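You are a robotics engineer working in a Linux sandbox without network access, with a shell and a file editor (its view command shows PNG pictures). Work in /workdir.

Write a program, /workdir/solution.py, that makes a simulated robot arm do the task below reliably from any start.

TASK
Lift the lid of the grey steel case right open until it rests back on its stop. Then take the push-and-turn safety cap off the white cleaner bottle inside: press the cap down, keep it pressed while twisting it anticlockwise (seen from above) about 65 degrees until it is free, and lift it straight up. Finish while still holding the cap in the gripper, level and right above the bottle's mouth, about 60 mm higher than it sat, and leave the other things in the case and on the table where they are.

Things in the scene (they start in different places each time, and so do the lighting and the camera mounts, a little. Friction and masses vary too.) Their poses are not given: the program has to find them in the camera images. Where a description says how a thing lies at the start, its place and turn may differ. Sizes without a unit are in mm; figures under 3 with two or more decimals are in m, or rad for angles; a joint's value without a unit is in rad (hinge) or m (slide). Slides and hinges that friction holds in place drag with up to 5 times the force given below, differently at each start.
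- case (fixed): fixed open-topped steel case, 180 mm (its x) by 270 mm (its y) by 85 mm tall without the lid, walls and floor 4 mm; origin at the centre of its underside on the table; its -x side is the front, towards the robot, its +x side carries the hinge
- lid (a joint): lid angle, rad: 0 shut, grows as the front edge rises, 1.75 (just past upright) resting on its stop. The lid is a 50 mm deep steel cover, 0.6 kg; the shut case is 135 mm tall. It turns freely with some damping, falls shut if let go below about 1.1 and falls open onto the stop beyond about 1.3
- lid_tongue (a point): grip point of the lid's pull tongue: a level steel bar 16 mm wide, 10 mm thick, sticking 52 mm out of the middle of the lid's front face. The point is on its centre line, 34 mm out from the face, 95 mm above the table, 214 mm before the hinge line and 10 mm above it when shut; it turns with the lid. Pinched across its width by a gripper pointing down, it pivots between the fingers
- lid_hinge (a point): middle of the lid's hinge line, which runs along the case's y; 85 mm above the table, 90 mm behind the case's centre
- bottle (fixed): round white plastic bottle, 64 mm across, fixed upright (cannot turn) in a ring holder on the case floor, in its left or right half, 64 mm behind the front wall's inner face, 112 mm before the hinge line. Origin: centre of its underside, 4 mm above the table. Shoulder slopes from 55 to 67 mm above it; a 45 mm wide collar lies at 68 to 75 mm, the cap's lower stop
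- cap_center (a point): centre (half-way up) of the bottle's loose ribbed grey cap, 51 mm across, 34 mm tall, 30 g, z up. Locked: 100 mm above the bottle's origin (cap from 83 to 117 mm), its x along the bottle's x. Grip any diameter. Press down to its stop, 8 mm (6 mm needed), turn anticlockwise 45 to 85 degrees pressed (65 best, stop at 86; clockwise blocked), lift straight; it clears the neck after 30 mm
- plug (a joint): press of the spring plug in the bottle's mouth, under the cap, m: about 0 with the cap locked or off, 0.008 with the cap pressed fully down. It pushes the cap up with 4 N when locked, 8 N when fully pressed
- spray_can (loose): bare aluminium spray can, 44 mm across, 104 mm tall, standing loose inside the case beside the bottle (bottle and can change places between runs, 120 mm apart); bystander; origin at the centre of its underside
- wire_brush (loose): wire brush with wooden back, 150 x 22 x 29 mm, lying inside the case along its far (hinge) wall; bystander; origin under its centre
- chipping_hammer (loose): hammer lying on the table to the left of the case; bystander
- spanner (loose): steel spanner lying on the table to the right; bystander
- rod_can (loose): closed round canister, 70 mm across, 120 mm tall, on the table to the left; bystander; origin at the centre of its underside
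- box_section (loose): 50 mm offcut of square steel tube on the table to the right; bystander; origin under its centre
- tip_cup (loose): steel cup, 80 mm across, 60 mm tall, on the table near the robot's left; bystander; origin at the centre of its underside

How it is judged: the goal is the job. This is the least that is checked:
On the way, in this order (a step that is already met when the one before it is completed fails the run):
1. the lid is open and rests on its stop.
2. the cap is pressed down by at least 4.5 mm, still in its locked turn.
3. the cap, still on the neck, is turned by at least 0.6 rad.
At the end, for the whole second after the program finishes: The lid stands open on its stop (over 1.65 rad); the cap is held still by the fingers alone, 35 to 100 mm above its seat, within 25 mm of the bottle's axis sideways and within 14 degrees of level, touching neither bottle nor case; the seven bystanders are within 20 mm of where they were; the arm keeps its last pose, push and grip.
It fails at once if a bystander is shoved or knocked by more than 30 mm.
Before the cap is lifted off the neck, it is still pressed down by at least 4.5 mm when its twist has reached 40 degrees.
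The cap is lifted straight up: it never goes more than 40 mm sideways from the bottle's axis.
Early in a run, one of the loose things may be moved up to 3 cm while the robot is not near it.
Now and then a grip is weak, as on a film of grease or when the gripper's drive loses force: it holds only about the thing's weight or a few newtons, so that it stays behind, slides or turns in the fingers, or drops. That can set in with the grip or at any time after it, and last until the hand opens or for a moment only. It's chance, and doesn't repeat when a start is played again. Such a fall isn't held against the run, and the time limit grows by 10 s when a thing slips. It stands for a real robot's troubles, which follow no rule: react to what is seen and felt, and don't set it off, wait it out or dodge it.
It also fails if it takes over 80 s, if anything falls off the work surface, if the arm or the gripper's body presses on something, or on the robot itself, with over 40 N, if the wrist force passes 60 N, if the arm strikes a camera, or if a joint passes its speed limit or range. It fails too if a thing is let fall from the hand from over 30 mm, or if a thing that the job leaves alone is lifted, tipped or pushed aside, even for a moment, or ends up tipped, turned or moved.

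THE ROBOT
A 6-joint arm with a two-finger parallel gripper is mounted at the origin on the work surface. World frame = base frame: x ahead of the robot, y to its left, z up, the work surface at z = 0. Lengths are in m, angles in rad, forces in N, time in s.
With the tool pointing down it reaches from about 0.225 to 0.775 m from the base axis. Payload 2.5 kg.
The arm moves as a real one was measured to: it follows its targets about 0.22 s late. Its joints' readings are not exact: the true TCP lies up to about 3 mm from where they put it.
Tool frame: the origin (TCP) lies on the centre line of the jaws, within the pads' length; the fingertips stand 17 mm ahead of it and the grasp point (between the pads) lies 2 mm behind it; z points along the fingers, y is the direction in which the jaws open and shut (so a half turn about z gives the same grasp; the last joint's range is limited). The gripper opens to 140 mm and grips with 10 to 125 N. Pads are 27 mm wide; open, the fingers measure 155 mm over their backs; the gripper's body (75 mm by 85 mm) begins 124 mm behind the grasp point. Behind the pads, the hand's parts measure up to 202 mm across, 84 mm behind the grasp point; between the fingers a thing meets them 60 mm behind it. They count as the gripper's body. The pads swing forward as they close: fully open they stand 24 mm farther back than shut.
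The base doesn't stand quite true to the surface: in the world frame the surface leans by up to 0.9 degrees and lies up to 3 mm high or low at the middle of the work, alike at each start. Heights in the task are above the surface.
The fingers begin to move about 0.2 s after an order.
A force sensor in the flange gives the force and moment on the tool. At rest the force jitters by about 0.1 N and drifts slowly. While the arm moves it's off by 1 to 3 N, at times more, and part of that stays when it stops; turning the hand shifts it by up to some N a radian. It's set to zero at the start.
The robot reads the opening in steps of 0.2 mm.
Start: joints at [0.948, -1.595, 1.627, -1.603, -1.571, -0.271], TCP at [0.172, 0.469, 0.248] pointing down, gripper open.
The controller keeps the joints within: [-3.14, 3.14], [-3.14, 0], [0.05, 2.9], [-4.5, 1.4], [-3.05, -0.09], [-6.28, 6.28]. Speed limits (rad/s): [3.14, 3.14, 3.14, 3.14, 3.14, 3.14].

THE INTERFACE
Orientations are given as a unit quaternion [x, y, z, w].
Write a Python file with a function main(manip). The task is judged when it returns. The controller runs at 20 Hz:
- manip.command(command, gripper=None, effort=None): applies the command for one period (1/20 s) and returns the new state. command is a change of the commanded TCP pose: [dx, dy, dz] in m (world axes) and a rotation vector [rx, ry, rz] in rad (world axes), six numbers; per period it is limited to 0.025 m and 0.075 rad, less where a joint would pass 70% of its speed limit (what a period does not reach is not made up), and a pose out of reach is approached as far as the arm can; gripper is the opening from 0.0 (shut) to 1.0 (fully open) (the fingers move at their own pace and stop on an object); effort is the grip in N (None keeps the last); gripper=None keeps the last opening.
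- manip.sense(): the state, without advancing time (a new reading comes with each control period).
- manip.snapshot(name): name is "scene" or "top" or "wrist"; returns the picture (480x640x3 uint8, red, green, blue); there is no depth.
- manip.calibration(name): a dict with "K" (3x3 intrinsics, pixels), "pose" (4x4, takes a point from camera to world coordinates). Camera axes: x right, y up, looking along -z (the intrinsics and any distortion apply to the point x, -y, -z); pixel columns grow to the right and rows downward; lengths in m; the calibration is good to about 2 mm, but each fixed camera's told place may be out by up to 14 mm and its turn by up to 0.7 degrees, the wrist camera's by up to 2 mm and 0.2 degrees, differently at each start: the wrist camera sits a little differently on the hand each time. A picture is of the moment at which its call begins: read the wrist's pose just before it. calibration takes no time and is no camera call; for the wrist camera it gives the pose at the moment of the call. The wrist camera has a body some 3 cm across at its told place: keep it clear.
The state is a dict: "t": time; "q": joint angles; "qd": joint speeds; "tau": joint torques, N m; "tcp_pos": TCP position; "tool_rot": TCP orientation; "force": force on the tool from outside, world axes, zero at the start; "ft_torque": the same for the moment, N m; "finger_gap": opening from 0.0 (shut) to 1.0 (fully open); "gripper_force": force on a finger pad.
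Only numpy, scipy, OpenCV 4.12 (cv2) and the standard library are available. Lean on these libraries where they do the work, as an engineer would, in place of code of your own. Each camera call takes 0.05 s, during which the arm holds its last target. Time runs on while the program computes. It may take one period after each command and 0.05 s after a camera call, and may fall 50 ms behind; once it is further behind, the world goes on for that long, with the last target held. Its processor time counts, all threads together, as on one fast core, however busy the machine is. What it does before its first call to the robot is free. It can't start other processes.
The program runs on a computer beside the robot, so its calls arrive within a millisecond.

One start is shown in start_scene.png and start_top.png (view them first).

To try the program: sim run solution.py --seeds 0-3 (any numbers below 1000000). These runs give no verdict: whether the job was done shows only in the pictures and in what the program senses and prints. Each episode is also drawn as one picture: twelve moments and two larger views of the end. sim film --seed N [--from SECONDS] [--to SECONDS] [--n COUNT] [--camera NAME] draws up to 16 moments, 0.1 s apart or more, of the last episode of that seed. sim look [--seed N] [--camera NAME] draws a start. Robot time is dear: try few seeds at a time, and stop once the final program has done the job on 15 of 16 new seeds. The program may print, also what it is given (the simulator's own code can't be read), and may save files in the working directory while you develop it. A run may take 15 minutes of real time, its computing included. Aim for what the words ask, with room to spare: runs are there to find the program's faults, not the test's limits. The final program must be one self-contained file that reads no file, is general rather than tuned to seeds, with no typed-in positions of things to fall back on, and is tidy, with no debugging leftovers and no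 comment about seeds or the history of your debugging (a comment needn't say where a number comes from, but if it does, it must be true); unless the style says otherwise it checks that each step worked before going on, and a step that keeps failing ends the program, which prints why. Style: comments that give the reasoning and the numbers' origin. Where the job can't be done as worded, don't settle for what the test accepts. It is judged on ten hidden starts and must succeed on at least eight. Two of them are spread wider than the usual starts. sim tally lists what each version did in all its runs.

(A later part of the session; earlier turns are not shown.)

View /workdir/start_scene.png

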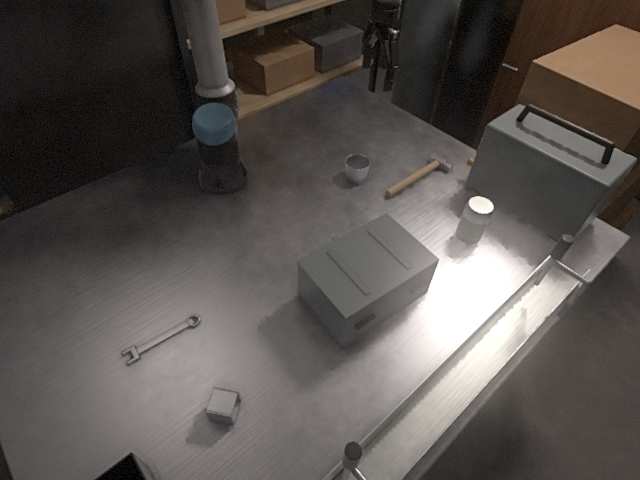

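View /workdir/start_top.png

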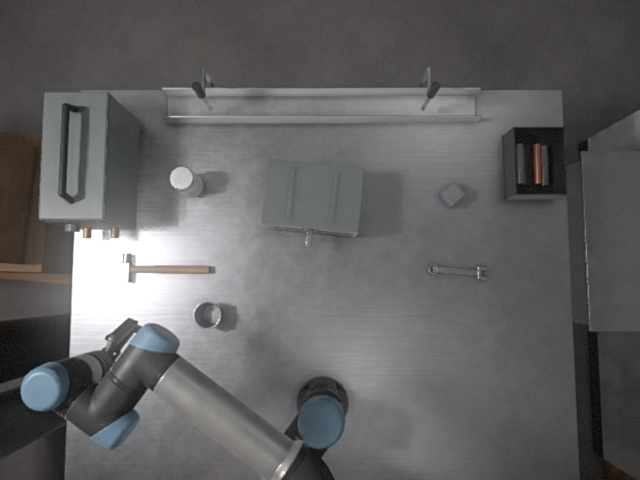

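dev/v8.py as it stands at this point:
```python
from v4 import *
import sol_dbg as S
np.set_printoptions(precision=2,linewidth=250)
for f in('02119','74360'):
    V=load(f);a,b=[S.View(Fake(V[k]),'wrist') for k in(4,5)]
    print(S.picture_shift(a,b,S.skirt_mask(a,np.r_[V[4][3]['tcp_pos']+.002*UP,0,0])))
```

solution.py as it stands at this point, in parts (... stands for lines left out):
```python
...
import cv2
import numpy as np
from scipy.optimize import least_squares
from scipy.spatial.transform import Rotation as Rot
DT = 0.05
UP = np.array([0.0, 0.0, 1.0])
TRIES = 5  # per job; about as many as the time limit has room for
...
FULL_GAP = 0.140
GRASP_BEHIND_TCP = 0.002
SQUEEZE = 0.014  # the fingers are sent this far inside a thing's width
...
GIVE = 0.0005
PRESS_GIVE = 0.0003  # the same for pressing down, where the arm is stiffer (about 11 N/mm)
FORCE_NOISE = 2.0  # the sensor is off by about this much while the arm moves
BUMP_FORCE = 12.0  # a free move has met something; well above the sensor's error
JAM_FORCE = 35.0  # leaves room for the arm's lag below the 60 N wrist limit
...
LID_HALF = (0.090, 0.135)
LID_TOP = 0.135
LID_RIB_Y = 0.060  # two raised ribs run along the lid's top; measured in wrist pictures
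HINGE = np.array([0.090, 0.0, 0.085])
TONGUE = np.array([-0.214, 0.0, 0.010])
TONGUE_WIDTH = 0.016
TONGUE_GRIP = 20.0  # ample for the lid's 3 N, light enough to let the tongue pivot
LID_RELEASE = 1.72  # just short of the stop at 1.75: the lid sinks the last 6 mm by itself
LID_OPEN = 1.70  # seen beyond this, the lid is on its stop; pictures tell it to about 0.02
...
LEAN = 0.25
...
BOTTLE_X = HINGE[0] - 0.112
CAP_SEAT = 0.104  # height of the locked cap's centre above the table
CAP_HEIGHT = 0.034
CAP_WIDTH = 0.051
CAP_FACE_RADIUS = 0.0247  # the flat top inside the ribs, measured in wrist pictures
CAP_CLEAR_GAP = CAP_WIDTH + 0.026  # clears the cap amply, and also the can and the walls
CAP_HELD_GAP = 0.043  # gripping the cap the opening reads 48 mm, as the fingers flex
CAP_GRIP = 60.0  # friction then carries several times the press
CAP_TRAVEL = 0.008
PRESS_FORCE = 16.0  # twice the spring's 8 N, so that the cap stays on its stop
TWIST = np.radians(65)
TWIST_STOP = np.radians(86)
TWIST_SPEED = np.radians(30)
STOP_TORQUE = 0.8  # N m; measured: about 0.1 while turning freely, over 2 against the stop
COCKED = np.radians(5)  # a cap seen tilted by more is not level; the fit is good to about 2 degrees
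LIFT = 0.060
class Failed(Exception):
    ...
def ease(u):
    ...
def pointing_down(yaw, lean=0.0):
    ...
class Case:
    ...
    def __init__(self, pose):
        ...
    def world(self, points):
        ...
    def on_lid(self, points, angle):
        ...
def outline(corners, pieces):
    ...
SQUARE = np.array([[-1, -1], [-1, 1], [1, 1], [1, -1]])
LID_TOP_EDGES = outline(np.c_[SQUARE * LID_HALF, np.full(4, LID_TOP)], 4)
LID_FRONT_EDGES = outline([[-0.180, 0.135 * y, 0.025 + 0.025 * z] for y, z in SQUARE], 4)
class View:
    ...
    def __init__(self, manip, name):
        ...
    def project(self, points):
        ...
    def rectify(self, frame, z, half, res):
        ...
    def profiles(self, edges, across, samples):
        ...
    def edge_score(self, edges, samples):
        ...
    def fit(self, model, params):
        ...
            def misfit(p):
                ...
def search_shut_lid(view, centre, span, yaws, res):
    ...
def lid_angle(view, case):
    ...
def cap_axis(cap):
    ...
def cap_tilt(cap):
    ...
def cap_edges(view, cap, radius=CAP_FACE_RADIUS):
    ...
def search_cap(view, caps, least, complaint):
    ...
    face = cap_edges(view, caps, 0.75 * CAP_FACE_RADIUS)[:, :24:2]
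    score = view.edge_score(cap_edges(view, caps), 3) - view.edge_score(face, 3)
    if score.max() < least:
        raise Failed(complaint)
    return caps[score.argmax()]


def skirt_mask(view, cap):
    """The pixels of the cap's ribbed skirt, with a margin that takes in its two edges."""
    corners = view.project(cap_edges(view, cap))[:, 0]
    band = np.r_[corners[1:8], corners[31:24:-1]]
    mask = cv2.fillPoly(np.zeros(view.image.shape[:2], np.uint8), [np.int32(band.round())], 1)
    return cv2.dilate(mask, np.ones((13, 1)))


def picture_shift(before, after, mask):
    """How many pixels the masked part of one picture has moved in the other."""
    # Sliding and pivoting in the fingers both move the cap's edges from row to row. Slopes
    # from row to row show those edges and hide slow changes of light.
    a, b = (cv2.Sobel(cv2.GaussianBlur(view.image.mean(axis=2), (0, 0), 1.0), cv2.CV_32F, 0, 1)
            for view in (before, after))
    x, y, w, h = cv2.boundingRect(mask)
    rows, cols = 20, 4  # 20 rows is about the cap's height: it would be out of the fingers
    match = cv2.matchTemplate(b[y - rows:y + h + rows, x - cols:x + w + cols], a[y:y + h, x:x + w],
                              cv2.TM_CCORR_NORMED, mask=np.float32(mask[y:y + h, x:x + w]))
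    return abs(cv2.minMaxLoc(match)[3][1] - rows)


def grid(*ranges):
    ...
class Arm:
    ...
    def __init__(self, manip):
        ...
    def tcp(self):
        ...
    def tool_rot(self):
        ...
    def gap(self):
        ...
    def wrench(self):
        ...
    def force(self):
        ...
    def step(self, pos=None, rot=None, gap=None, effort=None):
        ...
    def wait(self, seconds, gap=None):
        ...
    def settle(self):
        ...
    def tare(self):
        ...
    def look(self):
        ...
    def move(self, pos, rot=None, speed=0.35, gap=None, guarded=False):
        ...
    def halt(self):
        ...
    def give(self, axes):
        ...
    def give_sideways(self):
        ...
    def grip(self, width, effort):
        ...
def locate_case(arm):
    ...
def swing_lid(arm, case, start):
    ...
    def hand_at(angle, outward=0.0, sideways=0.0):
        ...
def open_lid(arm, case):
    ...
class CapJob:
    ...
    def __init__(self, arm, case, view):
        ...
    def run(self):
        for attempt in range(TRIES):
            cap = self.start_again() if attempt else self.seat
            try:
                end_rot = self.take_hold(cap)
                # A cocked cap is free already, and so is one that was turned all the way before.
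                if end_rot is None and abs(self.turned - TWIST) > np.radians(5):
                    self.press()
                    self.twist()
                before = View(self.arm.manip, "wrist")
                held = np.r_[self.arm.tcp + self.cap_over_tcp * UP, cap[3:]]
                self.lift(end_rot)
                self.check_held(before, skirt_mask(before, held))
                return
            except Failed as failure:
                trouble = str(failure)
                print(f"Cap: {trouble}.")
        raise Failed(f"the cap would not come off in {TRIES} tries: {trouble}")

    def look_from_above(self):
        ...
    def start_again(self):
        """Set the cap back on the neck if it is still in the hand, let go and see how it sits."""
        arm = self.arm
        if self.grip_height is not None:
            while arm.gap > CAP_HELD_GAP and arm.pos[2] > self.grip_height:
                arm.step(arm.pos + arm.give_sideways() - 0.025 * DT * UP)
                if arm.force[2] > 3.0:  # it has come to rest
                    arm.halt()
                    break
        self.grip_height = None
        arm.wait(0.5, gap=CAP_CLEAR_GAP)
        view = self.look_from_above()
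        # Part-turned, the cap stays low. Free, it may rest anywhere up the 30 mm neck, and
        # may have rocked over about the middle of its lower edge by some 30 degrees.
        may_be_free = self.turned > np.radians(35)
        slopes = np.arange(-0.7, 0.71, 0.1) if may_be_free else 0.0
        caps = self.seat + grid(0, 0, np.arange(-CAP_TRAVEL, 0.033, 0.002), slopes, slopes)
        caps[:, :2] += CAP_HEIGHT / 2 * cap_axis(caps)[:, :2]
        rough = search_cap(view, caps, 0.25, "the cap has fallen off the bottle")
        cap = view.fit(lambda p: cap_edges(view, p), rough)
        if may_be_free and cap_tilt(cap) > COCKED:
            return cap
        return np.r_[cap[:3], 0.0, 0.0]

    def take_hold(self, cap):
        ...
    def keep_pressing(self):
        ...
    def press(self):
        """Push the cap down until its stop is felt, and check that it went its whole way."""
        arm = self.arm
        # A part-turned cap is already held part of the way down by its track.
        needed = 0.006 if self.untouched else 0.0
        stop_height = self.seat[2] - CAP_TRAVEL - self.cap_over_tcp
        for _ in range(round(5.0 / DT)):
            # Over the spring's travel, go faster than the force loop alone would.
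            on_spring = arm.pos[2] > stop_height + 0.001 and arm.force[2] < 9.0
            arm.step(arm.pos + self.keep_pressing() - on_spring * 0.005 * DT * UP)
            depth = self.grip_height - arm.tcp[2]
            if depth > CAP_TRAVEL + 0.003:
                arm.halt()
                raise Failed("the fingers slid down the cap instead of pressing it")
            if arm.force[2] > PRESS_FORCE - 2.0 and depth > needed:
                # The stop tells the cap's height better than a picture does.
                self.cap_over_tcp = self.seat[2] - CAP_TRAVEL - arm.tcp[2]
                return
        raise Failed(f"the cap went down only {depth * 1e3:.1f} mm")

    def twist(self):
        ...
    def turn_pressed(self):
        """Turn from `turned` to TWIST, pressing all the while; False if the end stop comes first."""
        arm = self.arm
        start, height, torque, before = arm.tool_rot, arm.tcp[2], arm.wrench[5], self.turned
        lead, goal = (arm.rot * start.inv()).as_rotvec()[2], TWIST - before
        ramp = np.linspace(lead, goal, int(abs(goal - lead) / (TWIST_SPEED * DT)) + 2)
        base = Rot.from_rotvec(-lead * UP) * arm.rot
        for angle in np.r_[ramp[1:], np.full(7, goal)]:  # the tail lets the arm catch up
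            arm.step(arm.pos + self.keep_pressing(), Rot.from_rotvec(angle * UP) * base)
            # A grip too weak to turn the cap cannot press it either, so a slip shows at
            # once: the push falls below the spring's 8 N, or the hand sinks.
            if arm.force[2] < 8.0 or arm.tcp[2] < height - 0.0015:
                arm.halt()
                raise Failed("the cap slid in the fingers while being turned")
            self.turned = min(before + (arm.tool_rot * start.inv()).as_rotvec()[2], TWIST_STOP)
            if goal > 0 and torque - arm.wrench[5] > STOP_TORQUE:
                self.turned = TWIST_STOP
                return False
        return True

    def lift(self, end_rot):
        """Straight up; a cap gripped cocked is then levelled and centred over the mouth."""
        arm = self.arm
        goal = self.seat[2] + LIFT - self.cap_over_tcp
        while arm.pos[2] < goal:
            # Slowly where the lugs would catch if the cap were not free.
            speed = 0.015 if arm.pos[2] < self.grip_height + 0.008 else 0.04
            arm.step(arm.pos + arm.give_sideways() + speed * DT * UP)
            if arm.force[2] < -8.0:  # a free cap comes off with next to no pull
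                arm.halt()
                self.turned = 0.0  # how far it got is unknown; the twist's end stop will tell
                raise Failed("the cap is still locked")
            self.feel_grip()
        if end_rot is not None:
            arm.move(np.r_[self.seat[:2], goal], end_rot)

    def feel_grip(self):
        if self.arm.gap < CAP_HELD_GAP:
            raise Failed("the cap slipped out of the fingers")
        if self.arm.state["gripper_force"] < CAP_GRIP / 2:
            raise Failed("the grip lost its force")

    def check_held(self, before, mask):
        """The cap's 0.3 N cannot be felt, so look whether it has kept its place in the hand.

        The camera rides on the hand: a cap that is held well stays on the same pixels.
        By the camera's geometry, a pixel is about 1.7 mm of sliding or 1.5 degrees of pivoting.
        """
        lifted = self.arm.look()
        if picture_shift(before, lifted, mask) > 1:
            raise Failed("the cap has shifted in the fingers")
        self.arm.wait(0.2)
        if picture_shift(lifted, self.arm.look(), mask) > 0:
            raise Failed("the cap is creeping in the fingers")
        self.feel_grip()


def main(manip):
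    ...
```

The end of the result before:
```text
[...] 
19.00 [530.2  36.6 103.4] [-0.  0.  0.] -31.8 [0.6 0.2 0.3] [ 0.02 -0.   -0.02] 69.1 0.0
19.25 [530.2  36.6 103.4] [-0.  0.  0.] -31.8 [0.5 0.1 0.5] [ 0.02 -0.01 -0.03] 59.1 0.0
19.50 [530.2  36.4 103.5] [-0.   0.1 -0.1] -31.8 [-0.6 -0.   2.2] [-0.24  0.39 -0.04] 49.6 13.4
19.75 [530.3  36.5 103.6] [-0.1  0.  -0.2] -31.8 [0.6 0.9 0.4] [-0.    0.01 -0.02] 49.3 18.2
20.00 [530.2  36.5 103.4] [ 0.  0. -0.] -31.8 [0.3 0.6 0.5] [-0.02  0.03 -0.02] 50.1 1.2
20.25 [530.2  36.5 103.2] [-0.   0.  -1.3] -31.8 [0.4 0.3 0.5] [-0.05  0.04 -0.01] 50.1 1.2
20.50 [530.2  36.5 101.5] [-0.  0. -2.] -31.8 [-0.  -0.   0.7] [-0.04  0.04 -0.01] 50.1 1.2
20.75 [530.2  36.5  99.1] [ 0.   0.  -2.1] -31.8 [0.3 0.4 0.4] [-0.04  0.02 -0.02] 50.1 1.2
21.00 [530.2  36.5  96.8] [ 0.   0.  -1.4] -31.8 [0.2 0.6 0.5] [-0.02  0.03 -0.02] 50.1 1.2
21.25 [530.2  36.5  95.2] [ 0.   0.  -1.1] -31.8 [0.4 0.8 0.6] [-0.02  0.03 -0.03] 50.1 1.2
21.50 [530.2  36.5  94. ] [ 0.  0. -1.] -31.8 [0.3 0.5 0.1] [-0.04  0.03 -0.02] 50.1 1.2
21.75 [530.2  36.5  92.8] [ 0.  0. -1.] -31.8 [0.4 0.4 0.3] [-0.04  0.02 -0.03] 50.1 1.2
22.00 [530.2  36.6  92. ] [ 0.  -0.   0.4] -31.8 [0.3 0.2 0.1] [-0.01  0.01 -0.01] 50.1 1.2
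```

```bash
cd /workdir; python3 - <<'E'
s=open('solution.py').read()
def rep(a,b):
    global s
    assert s.count(a)==1,a
    s=s.replace(a,b)
rep('''            depth = self.grip_height - arm.tcp[2]
''','''            self.feel_grip()
            depth = self.grip_height - arm.tcp[2]
''')
rep('''            # A grip too weak to turn''','''            self.feel_grip()
            # A grip too slippery to turn''')
rep('''        if self.arm.gap < CAP_HELD_GAP:
            raise Failed("the cap slipped out of the fingers")
        if self.arm.state["gripper_force"] < CAP_GRIP / 2:
            raise Failed("the grip lost its force")
''','''        """Stop at once if the fingers have closed on nothing or no longer squeeze."""
        arm = self.arm
        empty = arm.gap < CAP_HELD_GAP
        if empty or arm.state["gripper_force"] < CAP_GRIP / 2:
            arm.halt()
            raise Failed("the cap slipped out of the fingers" if empty else "the grip lost its force")
''')
open('solution.py','w').write(s)
E
grep -c DBG solution.py; sim run solution.py --seeds 4000-4007 | grep -v drawn
```

```text
0
seed 4000: ran (28.7 s)
  peaks (forces smoothed over 0.04 s; joint_speed as a share of its limit): {'wrist_N': 17.6, 'joint_speed': 0.32}
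  printed:
    The lid is open and the cap is held above the bottle.
seed 4001: ran (29.0 s, 0.05 s of it while the program computed)
  peaks (forces smoothed over 0.04 s; joint_speed as a share of its limit): {'wrist_N': 16.65, 'joint_speed': 0.32}
  printed:
    The lid is open and the cap is held above the bottle.
seed 4002: ran (29.0 s, 0.05 s of it while the program computed)
  peaks (forces smoothed over 0.04 s; joint_speed as a share of its limit): {'wrist_N': 17.44, 'joint_speed': 0.31}
  printed:
    The lid is open and the cap is held above the bottle.
seed 4003: ran (40.05 s)
  peaks (forces smoothed over 0.04 s; joint_speed as a share of its limit): {'wrist_N': 16.19, 'joint_speed': 0.31}
  printed:
    Cap: the grip lost its force.
    Cap: the grip lost its force.
    The lid is open and the cap is held above the bottle.
seed 4004: ran (52.95 s, 0.35 s of it while the program computed)
  peaks (forces smoothed over 0.04 s; joint_speed as a share of its limit): {'wrist_N': 16.3, 'joint_speed': 0.36}
  printed:
    Cap: the cap slid in the fingers while being turned.
    Cap: the grip lost its force.
    Cap: the cap has shifted in the fingers.
    The lid is open and the cap is held above the bottle.
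seed 4005: ran (29.8 s)
  peaks (forces smoothed over 0.04 s; joint_speed as a share of its limit): {'wrist_N': 16.95, 'joint_speed': 0.34}
  printed:
    The lid is open and the cap is held above the bottle.
seed 4006: ran (29.15 s)
  peaks (forces smoothed over 0.04 s; joint_speed as a share of its limit): {'wrist_N': 17.79, 'joint_speed': 0.33}
  printed:
    The lid is open and the cap is held above the bottle.
seed 4007: ran (29.05 s)
  peaks (forces smoothed over 0.04 s; joint_speed as a share of its limit): {'wrist_N': 16.38, 'joint_speed': 0.32}
  printed:
    The lid is open and the cap is held above the bottle.
8 run
```

```bash
cd /workdir; sim film --seed 4004 --from 22 --to 52.9 --n 16 --camera wrist; sim film --seed 4004 --from 36 --to 43 --n 16 --camera wrist;  python3 - <<'E'
import cv2,glob,numpy as np
a=[cv2.imread(f) for f in sorted(glob.glob('pics/part_*_4004.png'))]
cv2.imwrite('pics/z.png',cv2.resize(np.vstack(a),None,fx=1.2,fy=1.2))
E
```

View /workdir/pics/z.png

```text
picture: /workdir/pics/part_3_4004.png
picture: /workdir/pics/part_4_4004.png
```

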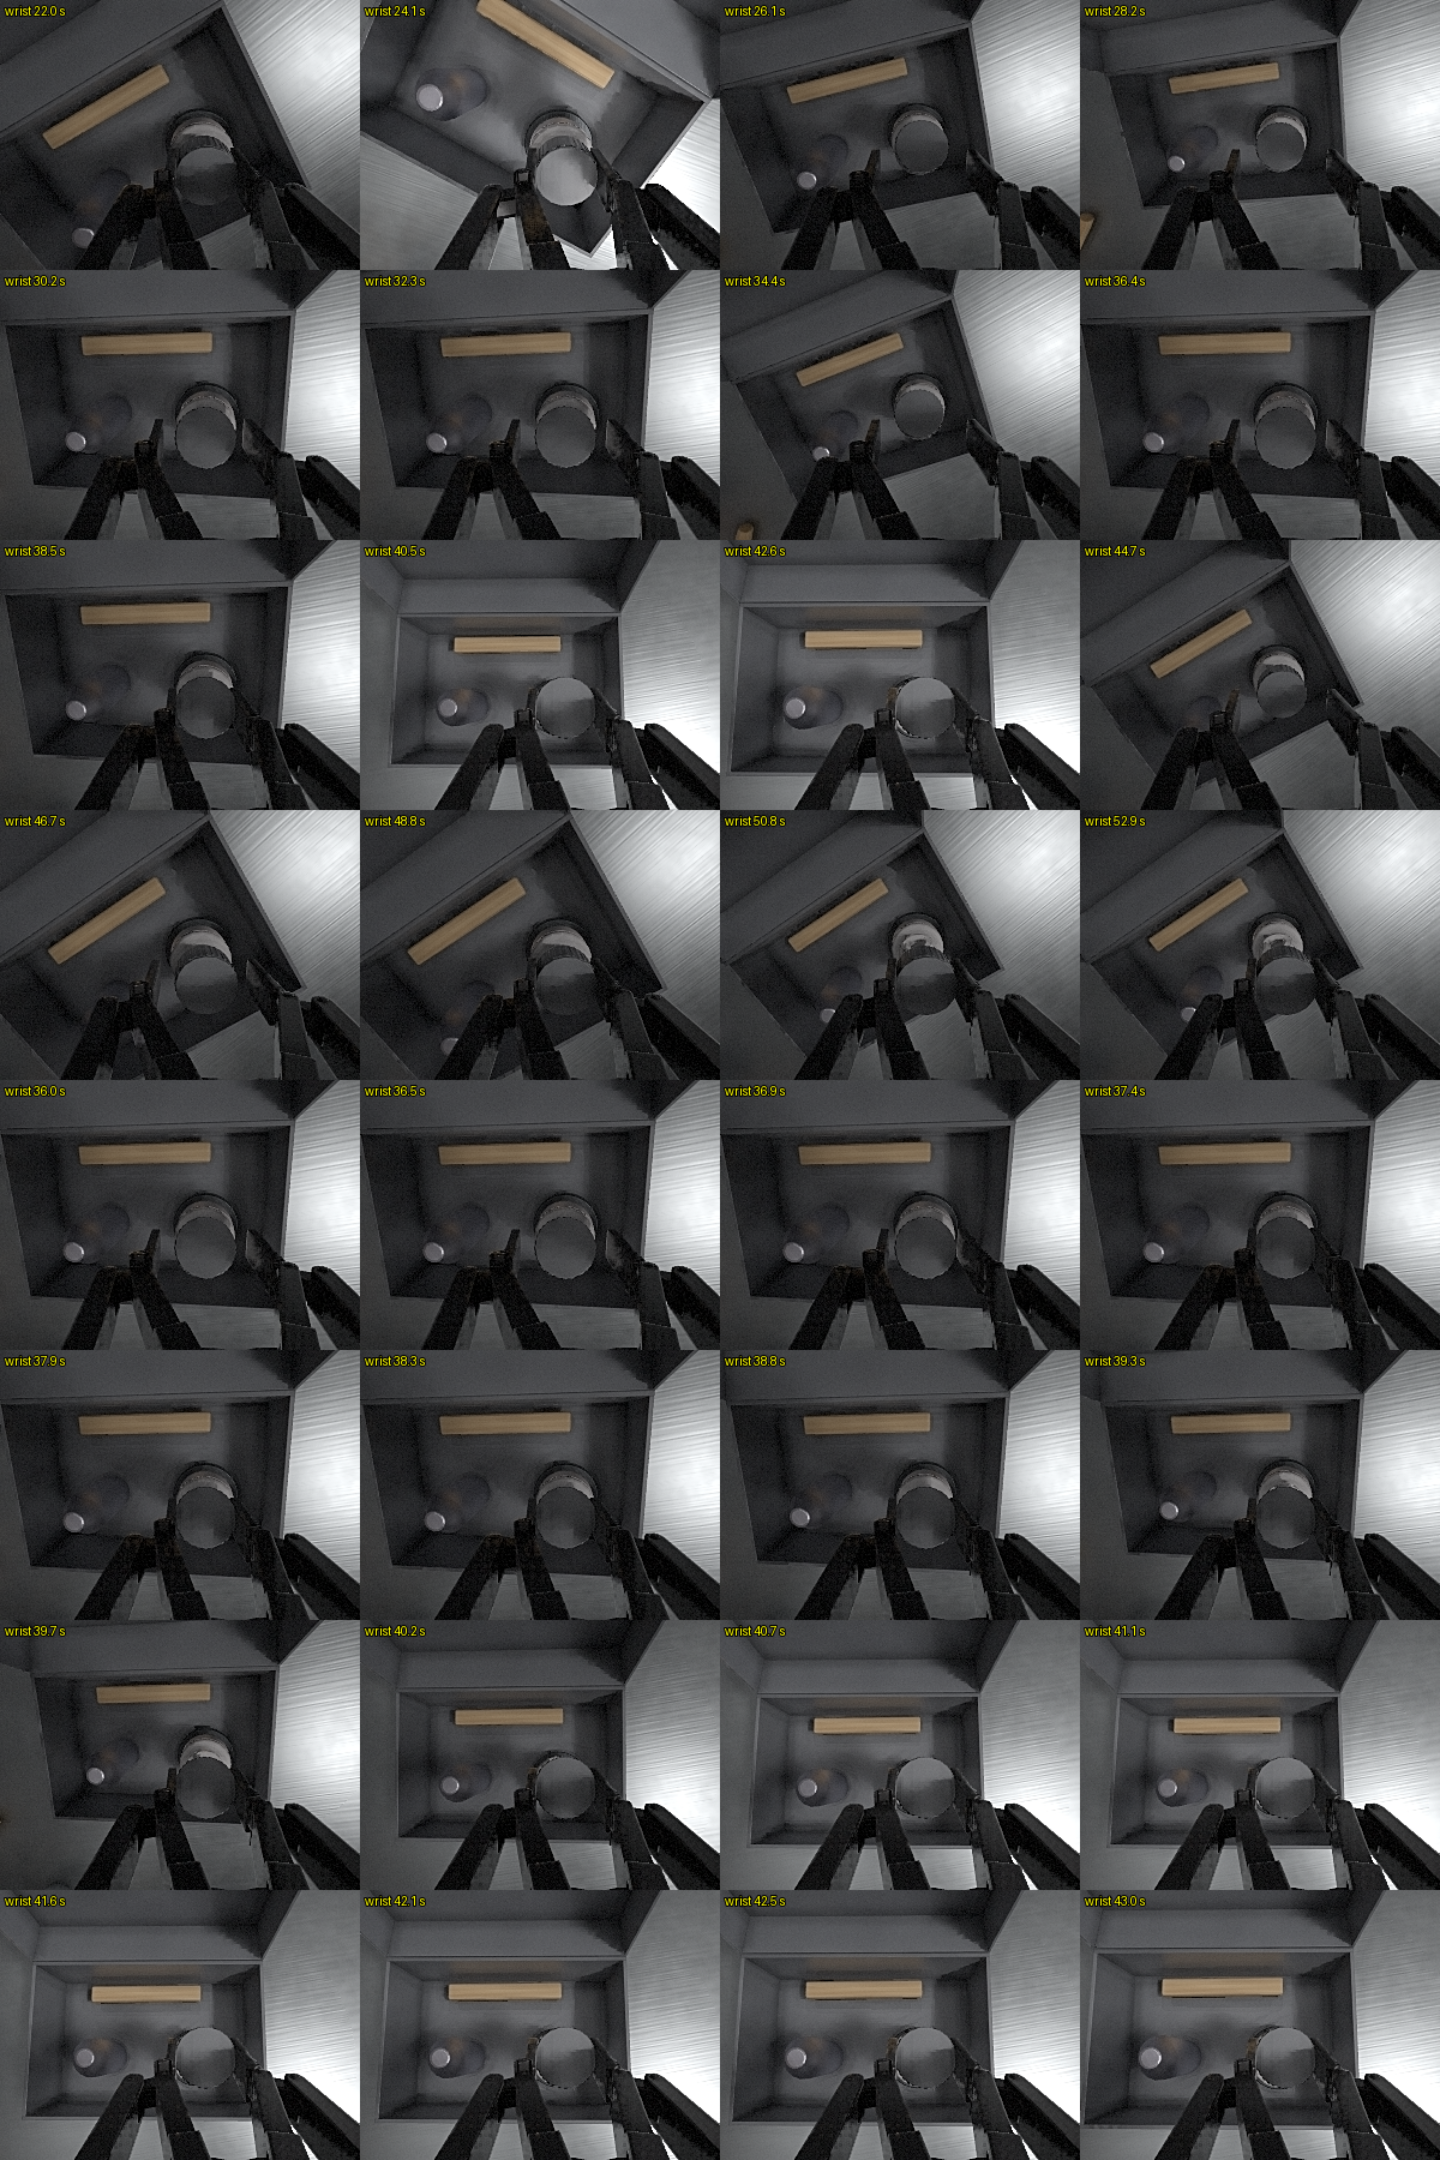

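```bash
cd /workdir; sim run solution.py --seeds 4008-4015 | grep -v drawn; python3 - <<'E'
import cv2,glob,numpy as np
ims=[]
for s in range(4000,4016):
    im=cv2.imread(glob.glob(f'pics/film_*_{s}.png')[0]);ims.append(cv2.putText(np.hstack([cv2.resize(im[675:,:600],(300,225)),im[:225,:300][:,60:260],im[450:675,900:][:,60:260]]),str(s),(230,215),0,.7,(0,255,255),2))
cv2.imwrite('pics/z.png',np.vstack([np.hstack(ims[i:i+2]) for i in range(0,16,2)]))
E
sim tally | tail -8
```

View /workdir/pics/z.png

```text
seed 4008: ran (29.26 s, 0.06 s of it while the program computed)
  peaks (forces smoothed over 0.04 s; joint_speed as a share of its limit): {'wrist_N': 15.6, 'joint_speed': 0.33}
  printed:
    The lid is open and the cap is held above the bottle.
seed 4009: ran (28.97 s, 0.07 s of it while the program computed)
  peaks (forces smoothed over 0.04 s; joint_speed as a share of its limit): {'wrist_N': 16.87, 'joint_speed': 0.32}
  printed:
    The lid is open and the cap is held above the bottle.
seed 4010: ran (29.5 s)
  peaks (forces smoothed over 0.04 s; joint_speed as a share of its limit): {'wrist_N': 16.21, 'joint_speed': 0.33}
  printed:
    The lid is open and the cap is held above the bottle.
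seed 4011: ran (29.45 s)
  peaks (forces smoothed over 0.04 s; joint_speed as a share of its limit): {'wrist_N': 16.45, 'joint_speed': 0.34}
  printed:
    The lid is open and the cap is held above the bottle.
seed 4012: ran (29.4 s)
  peaks (forces smoothed over 0.04 s; joint_speed as a share of its limit): {'wrist_N': 16.52, 'joint_speed': 0.35}
  printed:
    The lid is open and the cap is held above the bottle.
seed 4013: ran (29.4 s)
  peaks (forces smoothed over 0.04 s; joint_speed as a share of its limit): {'wrist_N': 16.7, 'joint_speed': 0.33}
  printed:
    The lid is open and the cap is held above the bottle.
seed 4014: ran (35.85 s)
  peaks (forces smoothed over 0.04 s; joint_speed as a share of its limit): {'wrist_N': 18.09, 'joint_speed': 0.34}
  printed:
    Cap: the cap slid in the fingers while being turned.
    The lid is open and the cap is held above the bottle.
seed 4015: ran (29.35 s)
  peaks (forces smoothed over 0.04 s; joint_speed as a share of its limit): {'wrist_N': 17.65, 'joint_speed': 0.33}
  printed:
    The lid is open and the cap is held above the bottle.
8 run
version 11, dev/t.py: 1 runs, on seeds 19; peak wrist force 17 N, highest fall 37 mm, largest shift of a thing to be left alone 0 mm
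version 12, solution.py: 8 runs, on seeds 2000-2007; peak wrist force 21 N, highest fall 0 mm, largest shift of a thing to be left alone 0 mm
version 13, dev/t.py: 1 runs, on seeds 2000; peak wrist force 18 N, highest fall 0 mm, largest shift of a thing to be left alone 0 mm
version 14, solution.py: 8 runs, on seeds 3000-3007; peak wrist force 17 N, highest fall 0 mm, largest shift of a thing to be left alone 0 mm
version 15, dev/t.py: 1 runs, on seeds 3002; peak wrist force 17 N, highest fall 0 mm, largest shift of a thing to be left alone 0 mm
version 16, dev/t.py: 1 runs, on seeds 3006; peak wrist force 17 N, highest fall 3 mm, largest shift of a thing to be left alone 0 mm
version 17, dev/t.py: 1 runs, on seeds 19; peak wrist force 18 N, highest fall 37 mm, largest shift of a thing to be left alone 0 mm
version 18, solution.py as it stands: 16 runs, on seeds 4000-4015; peak wrist force 18 N, highest fall 22 mm, largest shift of a thing to be left alone 0 mm
```

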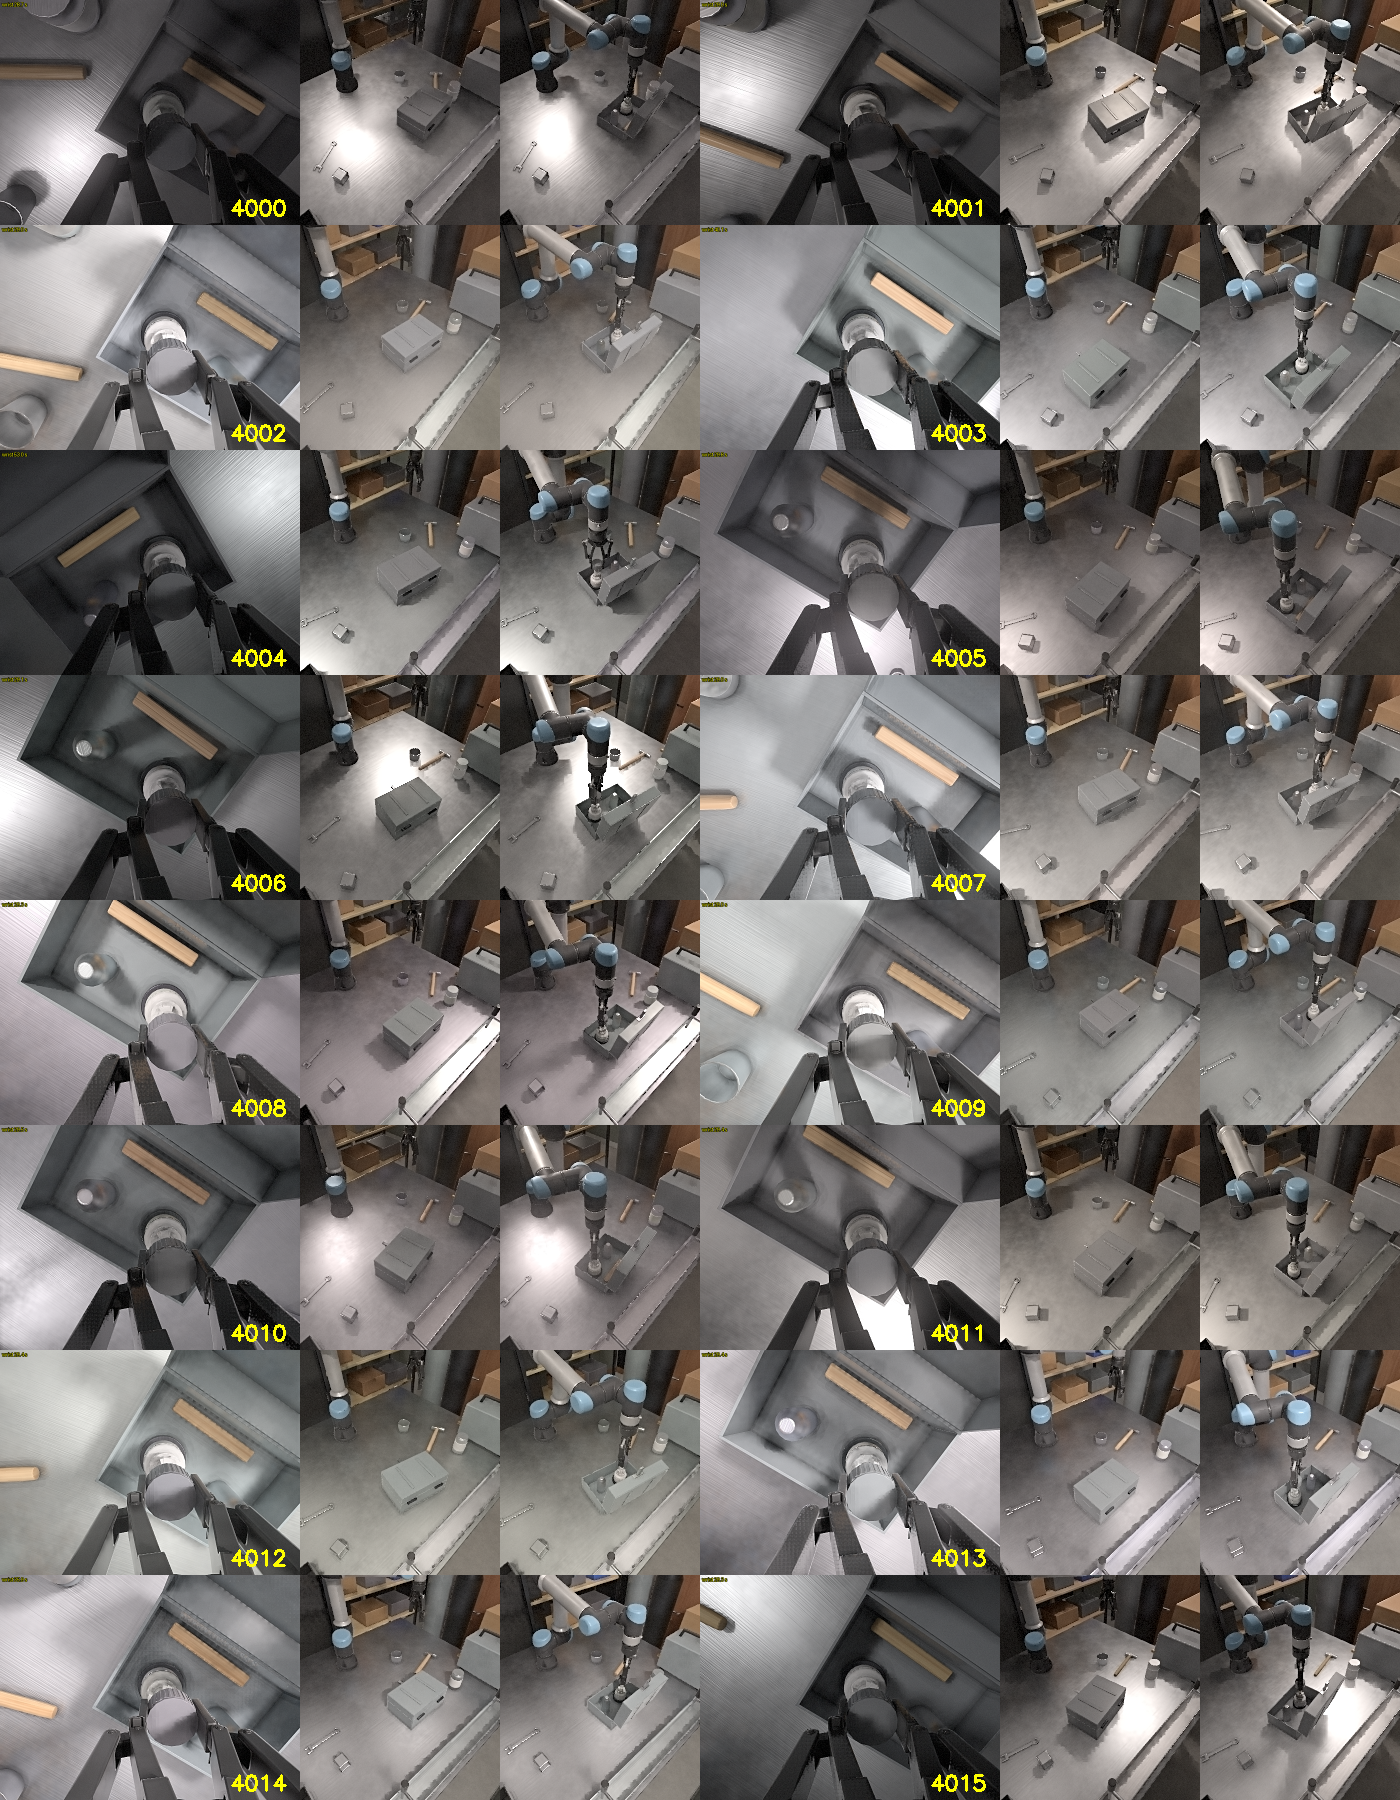

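```bash
cd /workdir; f=$(sim film --seed 4004 --from 42.2 --to 44.0 --n 16 --camera wrist | awk '{print $2}'); g=$(sim film --seed 4004 --from 42.2 --to 44.0 --n 8 --camera scene| awk '{print $2}'); python3 -c "
import cv2,numpy as np
a=cv2.imread('$f');b=cv2.imread('$g')
cv2.imwrite('pics/z.png',cv2.resize(np.vstack([a,b]),None,fx=1.4,fy=1.4))"; sim tally
```

View /workdir/pics/z.png

```text
versions 1-6: 9 runs
version 7, dev/t.py: 1 runs, on seeds 16; peak wrist force 17 N, highest fall 38 mm, largest shift of a thing to be left alone 0 mm
version 8, dev/t.py: 1 runs, on seeds 17; peak wrist force 17 N, highest fall 23 mm, largest shift of a thing to be left alone 0 mm
version 9, dev/t.py: 6 runs, on seeds 100-105; peak wrist force 18 N, highest fall 0 mm, largest shift of a thing to be left alone 0 mm
version 10, dev/t.py: 1 runs, on seeds 18; peak wrist force 18 N, highest fall 24 mm, largest shift of a thing to be left alone 0 mm
version 11, dev/t.py: 1 runs, on seeds 19; peak wrist force 17 N, highest fall 37 mm, largest shift of a thing to be left alone 0 mm
version 12, solution.py: 8 runs, on seeds 2000-2007; peak wrist force 21 N, highest fall 0 mm, largest shift of a thing to be left alone 0 mm
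version 13, dev/t.py: 1 runs, on seeds 2000; peak wrist force 18 N, highest fall 0 mm, largest shift of a thing to be left alone 0 mm
version 14, solution.py: 8 runs, on seeds 3000-3007; peak wrist force 17 N, highest fall 0 mm, largest shift of a thing to be left alone 0 mm
version 15, dev/t.py: 1 runs, on seeds 3002; peak wrist force 17 N, highest fall 0 mm, largest shift of a thing to be left alone 0 mm
version 16, dev/t.py: 1 runs, on seeds 3006; peak wrist force 17 N, highest fall 3 mm, largest shift of a thing to be left alone 0 mm
version 17, dev/t.py: 1 runs, on seeds 19; peak wrist force 18 N, highest fall 37 mm, largest shift of a thing to be left alone 0 mm
version 18, solution.py as it stands: 16 runs, on seeds 4000-4015; peak wrist force 18 N, highest fall 22 mm, largest shift of a thing to be left alone 0 mm
```

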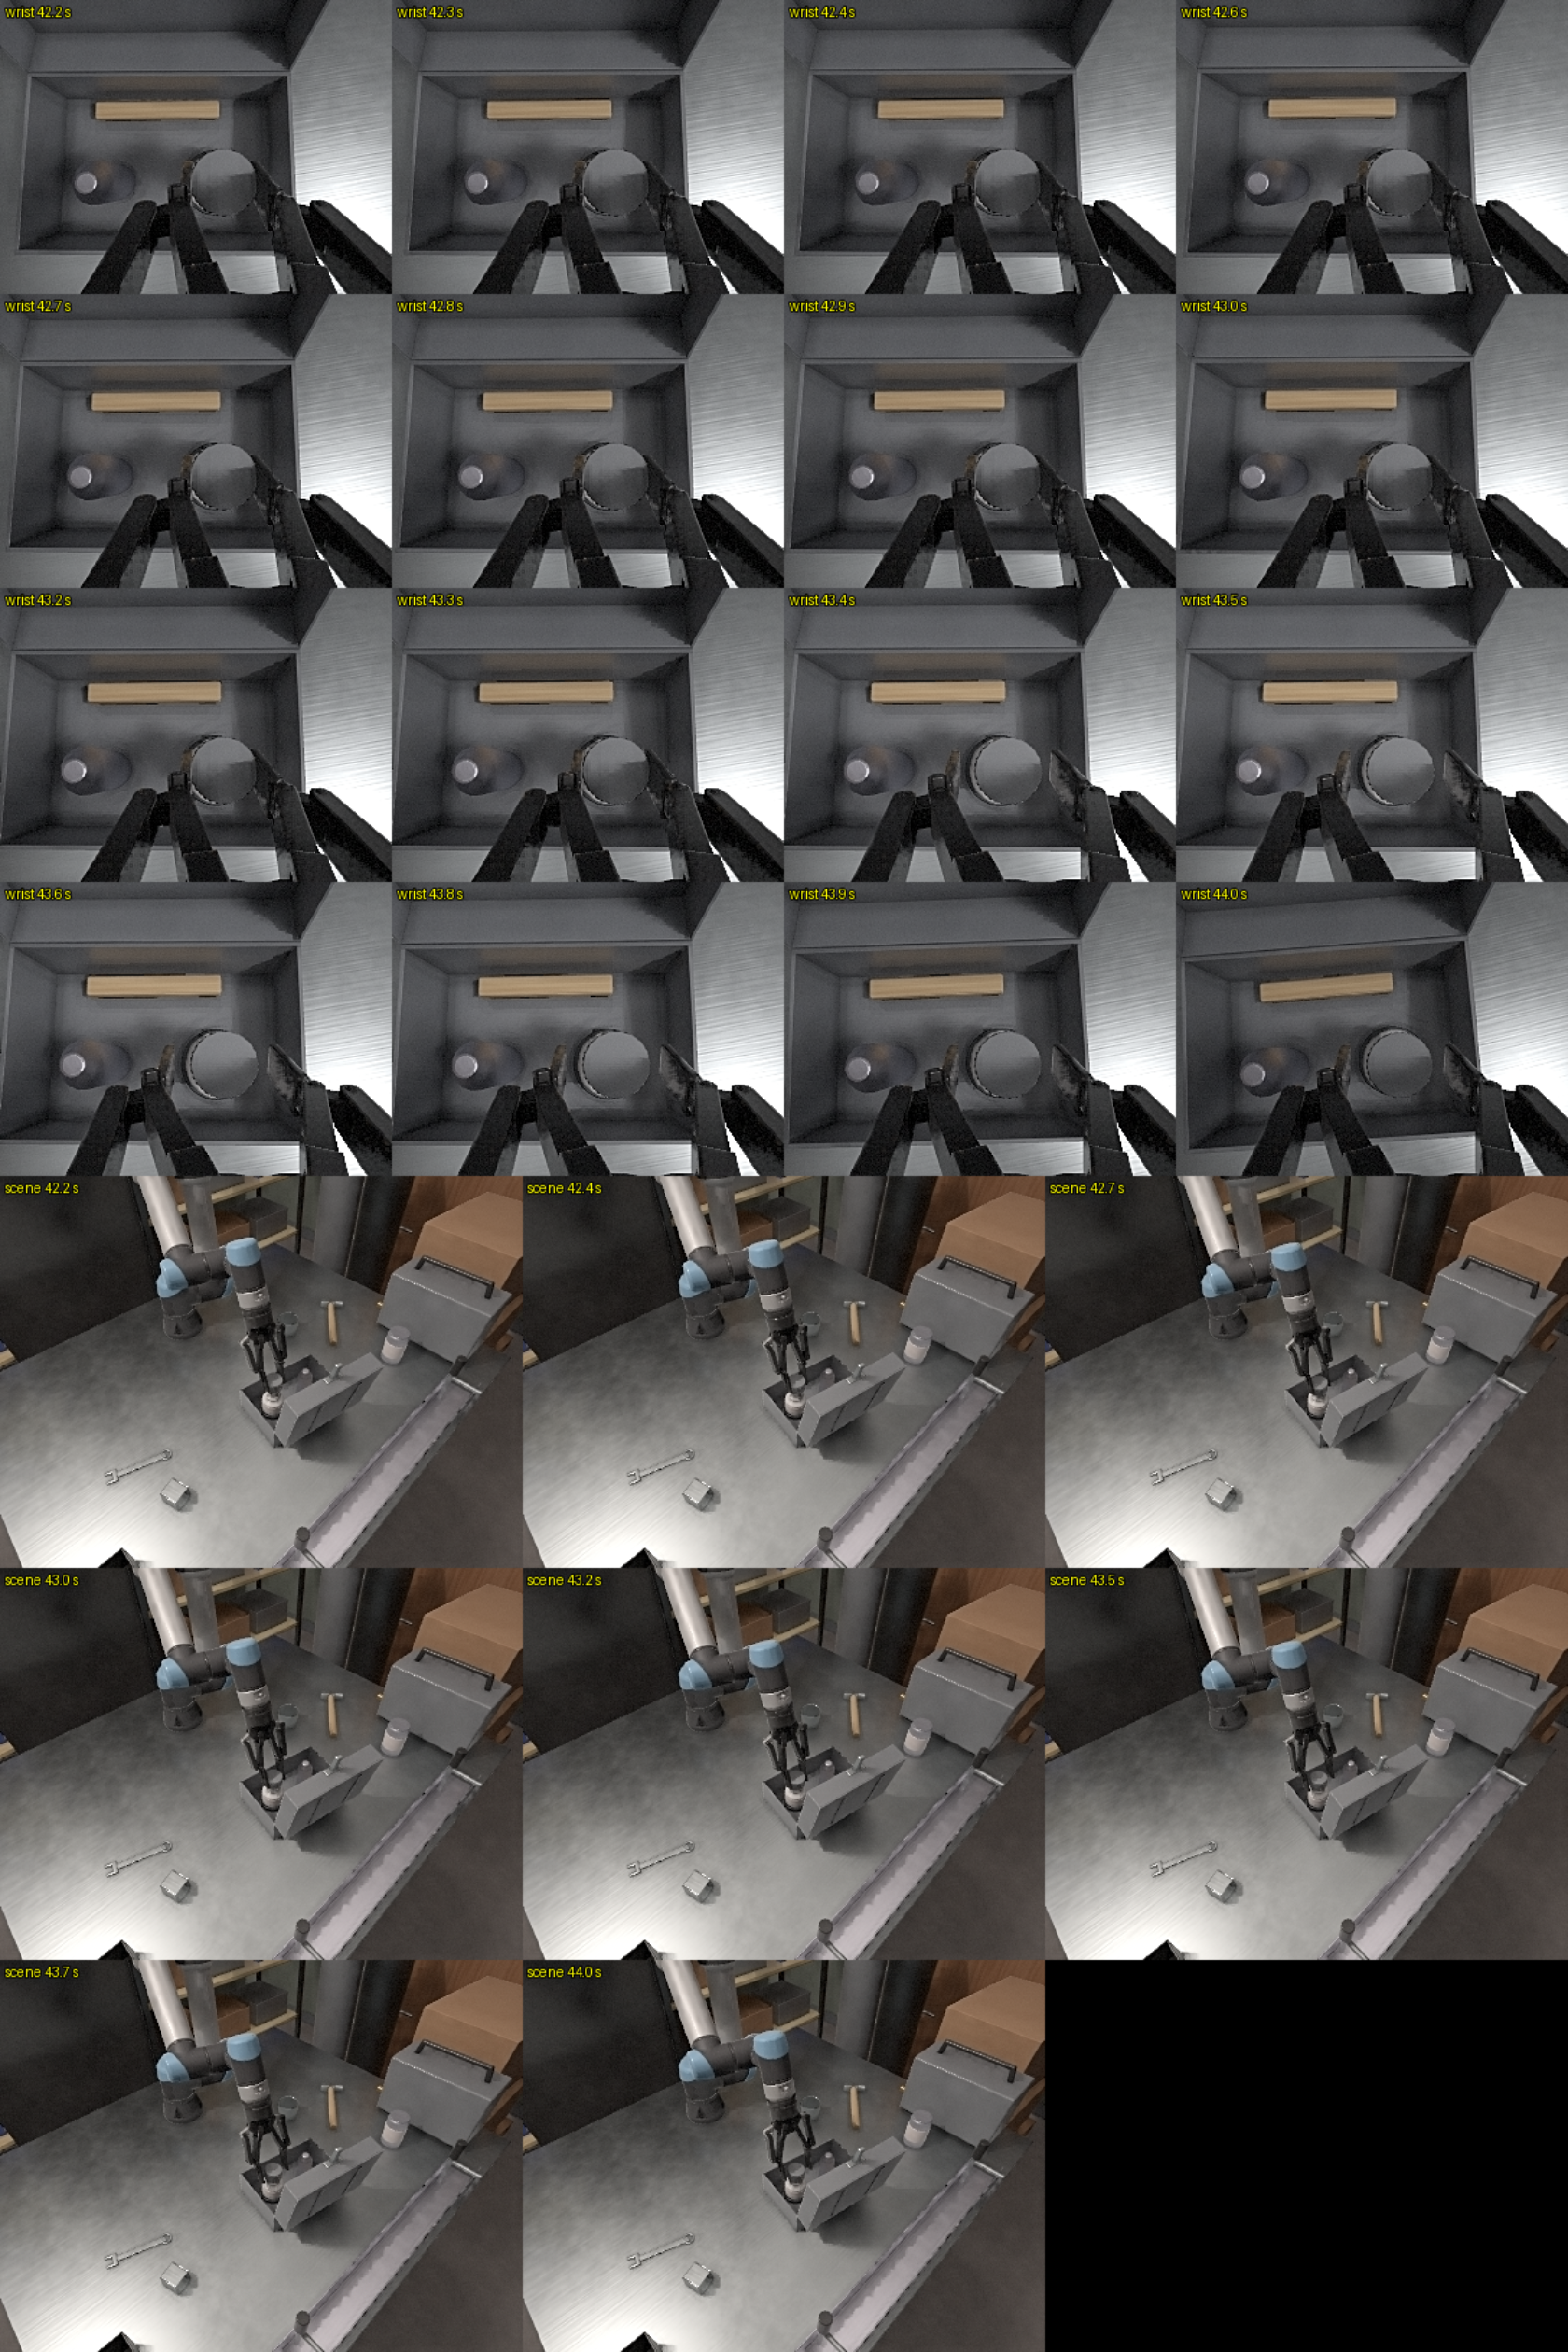

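```bash
cd /workdir; python3 - <<'E'
s=open('solution.py').read()
def rep(a,b):
    global s
    assert s.count(a)==1,a
    s=s.replace(a,b)
a=s.index('def skirt_mask');b=s.index('def picture_shift')
s=s[:a]+'''def skirt_mask(view, cap):
    """The pixels of the gripped cap's ribbed skirt and rim, where they show against the bottle."""
    corners = np.int32(view.project(cap_edges(view, cap))[:, 0].round())
    whole, face = np.zeros((2, *view.image.shape[:2]), np.uint8)
    cv2.fillConvexPoly(whole, cv2.convexHull(corners), 1)
    cv2.fillConvexPoly(face, corners[:24], 1)
    margin = np.ones((13, 1))  # 6 rows either way: the cap's place is known to some 2.5 mm
    mask = cv2.dilate(whole, margin) - cv2.erode(face, margin)
    # Only the upper half's middle: the fingers are at the sides, a changing background below.
    x, y, w, h = cv2.boundingRect(corners[:24])
    mask[y + h // 2:] = mask[:, :x + w // 6] = mask[:, x + w - w // 6:] = 0
    return mask


'''+s[b:]
rep('''                before = View(self.arm.manip, "wrist")
                held = np.r_[self.arm.tcp + self.cap_over_tcp * UP, cap[3:]]
                self.lift(end_rot)
                self.check_held(before, skirt_mask(before, held))
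''','''                self.take_off(cap, end_rot)
''')
rep('''    def lift(self, end_rot):
        """Straight up; a cap gripped cocked is then levelled and centred over the mouth."""
''','''    def lift(self):
        """Straight up, giving way sideways to the neck."""
''')
rep('''        if end_rot is not None:
            arm.move(np.r_[self.seat[:2], goal], end_rot)
''','')
a=s.index('    def check_held');b=s.index('def main(')
s=s[:a].rstrip('\n')+'\n\n\n'+s[b:]
rep('''    def lift(self):''','''    def take_off(self, cap, end_rot):
        """Lift the free cap, level it if it was cocked, and see that it keeps its place in the hand.

        Its 0.3 N cannot be felt, but the camera rides on the hand, so a cap that is held
        well stays on the same pixels. By the camera's geometry, a pixel is about 1.7 mm
        of sliding or 1.5 degrees of pivoting.
        """
        arm = self.arm
        before = View(arm.manip, "wrist")
        mask = skirt_mask(before, np.r_[arm.tcp + self.cap_over_tcp * UP, cap[3:]])
        self.lift()
        lifted = arm.look()
        if picture_shift(before, lifted, mask) > 1:
            raise Failed("the cap has shifted in the fingers")
        if end_rot is not None:
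            # Levelling changes the light and the background, so it needs a new picture.
            arm.move(np.r_[self.seat[:2], arm.pos[2]], end_rot)
            lifted = arm.look()
        arm.wait(0.2)
        if picture_shift(lifted, arm.look(), mask) > 0:
            raise Failed("the cap is creeping in the fingers")
        self.feel_grip()

    def lift(self):''')
rep('''        if self.grip_height is not None:
            while''','''        if self.grip_height is not None:
            if arm.pos[2] > self.grip_height + LIFT / 2:
                arm.tare()  # clear of the neck: no leftover offset may pass for a touch
            while''')
open('solution.py','w').write(s)
open('dev/sol_dbg.py','w').write(s.replace("    return abs(cv2.minMaxLoc",'    print("match",cv2.minMaxLoc(match),match.max(1)[::2].round(2))\n    return abs(cv2.minMaxLoc').replace("        if may_be_free and cap_tilt",'        print("again",cap-self.seat)\n        if may_be_free and cap_tilt'))
E
python3 dev/v8.py
cat dev/sol_dbg.py dev/rec.py - > dev/t.py <<'E'
_l=CapJob.lift;_n=[0]
def _lift(s):
    _n[0]+=1
    if _n[0]==1:
        a=s.arm;a.move(a.pos+.016*UP,speed=.03)
        a.move(a.pos+.004*s.case.axes[:,0],Rot.from_rotvec(.22*s.case.axes[:,1])*a.rot,speed=.02);a.settle();a.wait(.6,gap=.077);raise Failed('test: left cocked towards the lid')
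    _l(s)
CapJob.lift=_lift
E
sim run dev/t.py --seeds 4004
```

```text
match (-0.19256573915481567, 0.5279207825660706, (8, 40), (4, 20)) [ 0.06  0.03 -0.01  0.03  0.08  0.06  0.06  0.01  0.06  0.35  0.53  0.41  0.18  0.04  0.03  0.05  0.11  0.1   0.26  0.15  0.09]
0
match (-0.3386096656322479, 0.5532898902893066, (8, 40), (3, 20)) [ 0.01  0.1   0.19  0.1   0.08  0.04  0.   -0.    0.07  0.36  0.55  0.31  0.13  0.03 -0.01 -0.01 -0.01 -0.05 -0.11 -0.16 -0.18]
0
seed 4004: ran (49.61 s, 0.16 s of it while the program computed)
  peaks (forces smoothed over 0.04 s; joint_speed as a share of its limit): {'wrist_N': 16.98, 'joint_speed': 0.31}
  printed:
    Cap: the grip lost its force.
    again [ 0.0004 -0.0001  0.0009 -0.0023  0.0089]
    Cap: the grip lost its force.
    again [ 0.0006 -0.      0.0009 -0.0016  0.0108]
    Cap: test: left cocked towards the lid.
    again [ 0.0033 -0.001   0.0063  0.2821 -0.0575]
    match (-0.2759809195995331, 0.7364492416381836, (5, 24), (4, 20)) [ 0.02 -0.03  0.03  0.08  0.03  0.09  0.08  0.    0.03  0.29  0.74  0.25 -0.01 -0.08  0.04  0.19  0.24  0.22  0.17  0.24  0.15]
    match (-0.5315180420875549, 0.9973546862602234, (1, 13), (4, 20)) [ 0.23  0.36  0.39  0.3   0.06 -0.12 -0.37 -0.31  0.06  0.55  1.    0.62  0.27 -0.1  -0.17 -0.03 -0.03 -0.11 -0.18 -0.2  -0.25]
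    The lid is open and the cap is held above the bottle.
    data/run_67615.pkl
seed 4004 drawn, picture: /workdir/pics/film_56_4004.png
1 run
```

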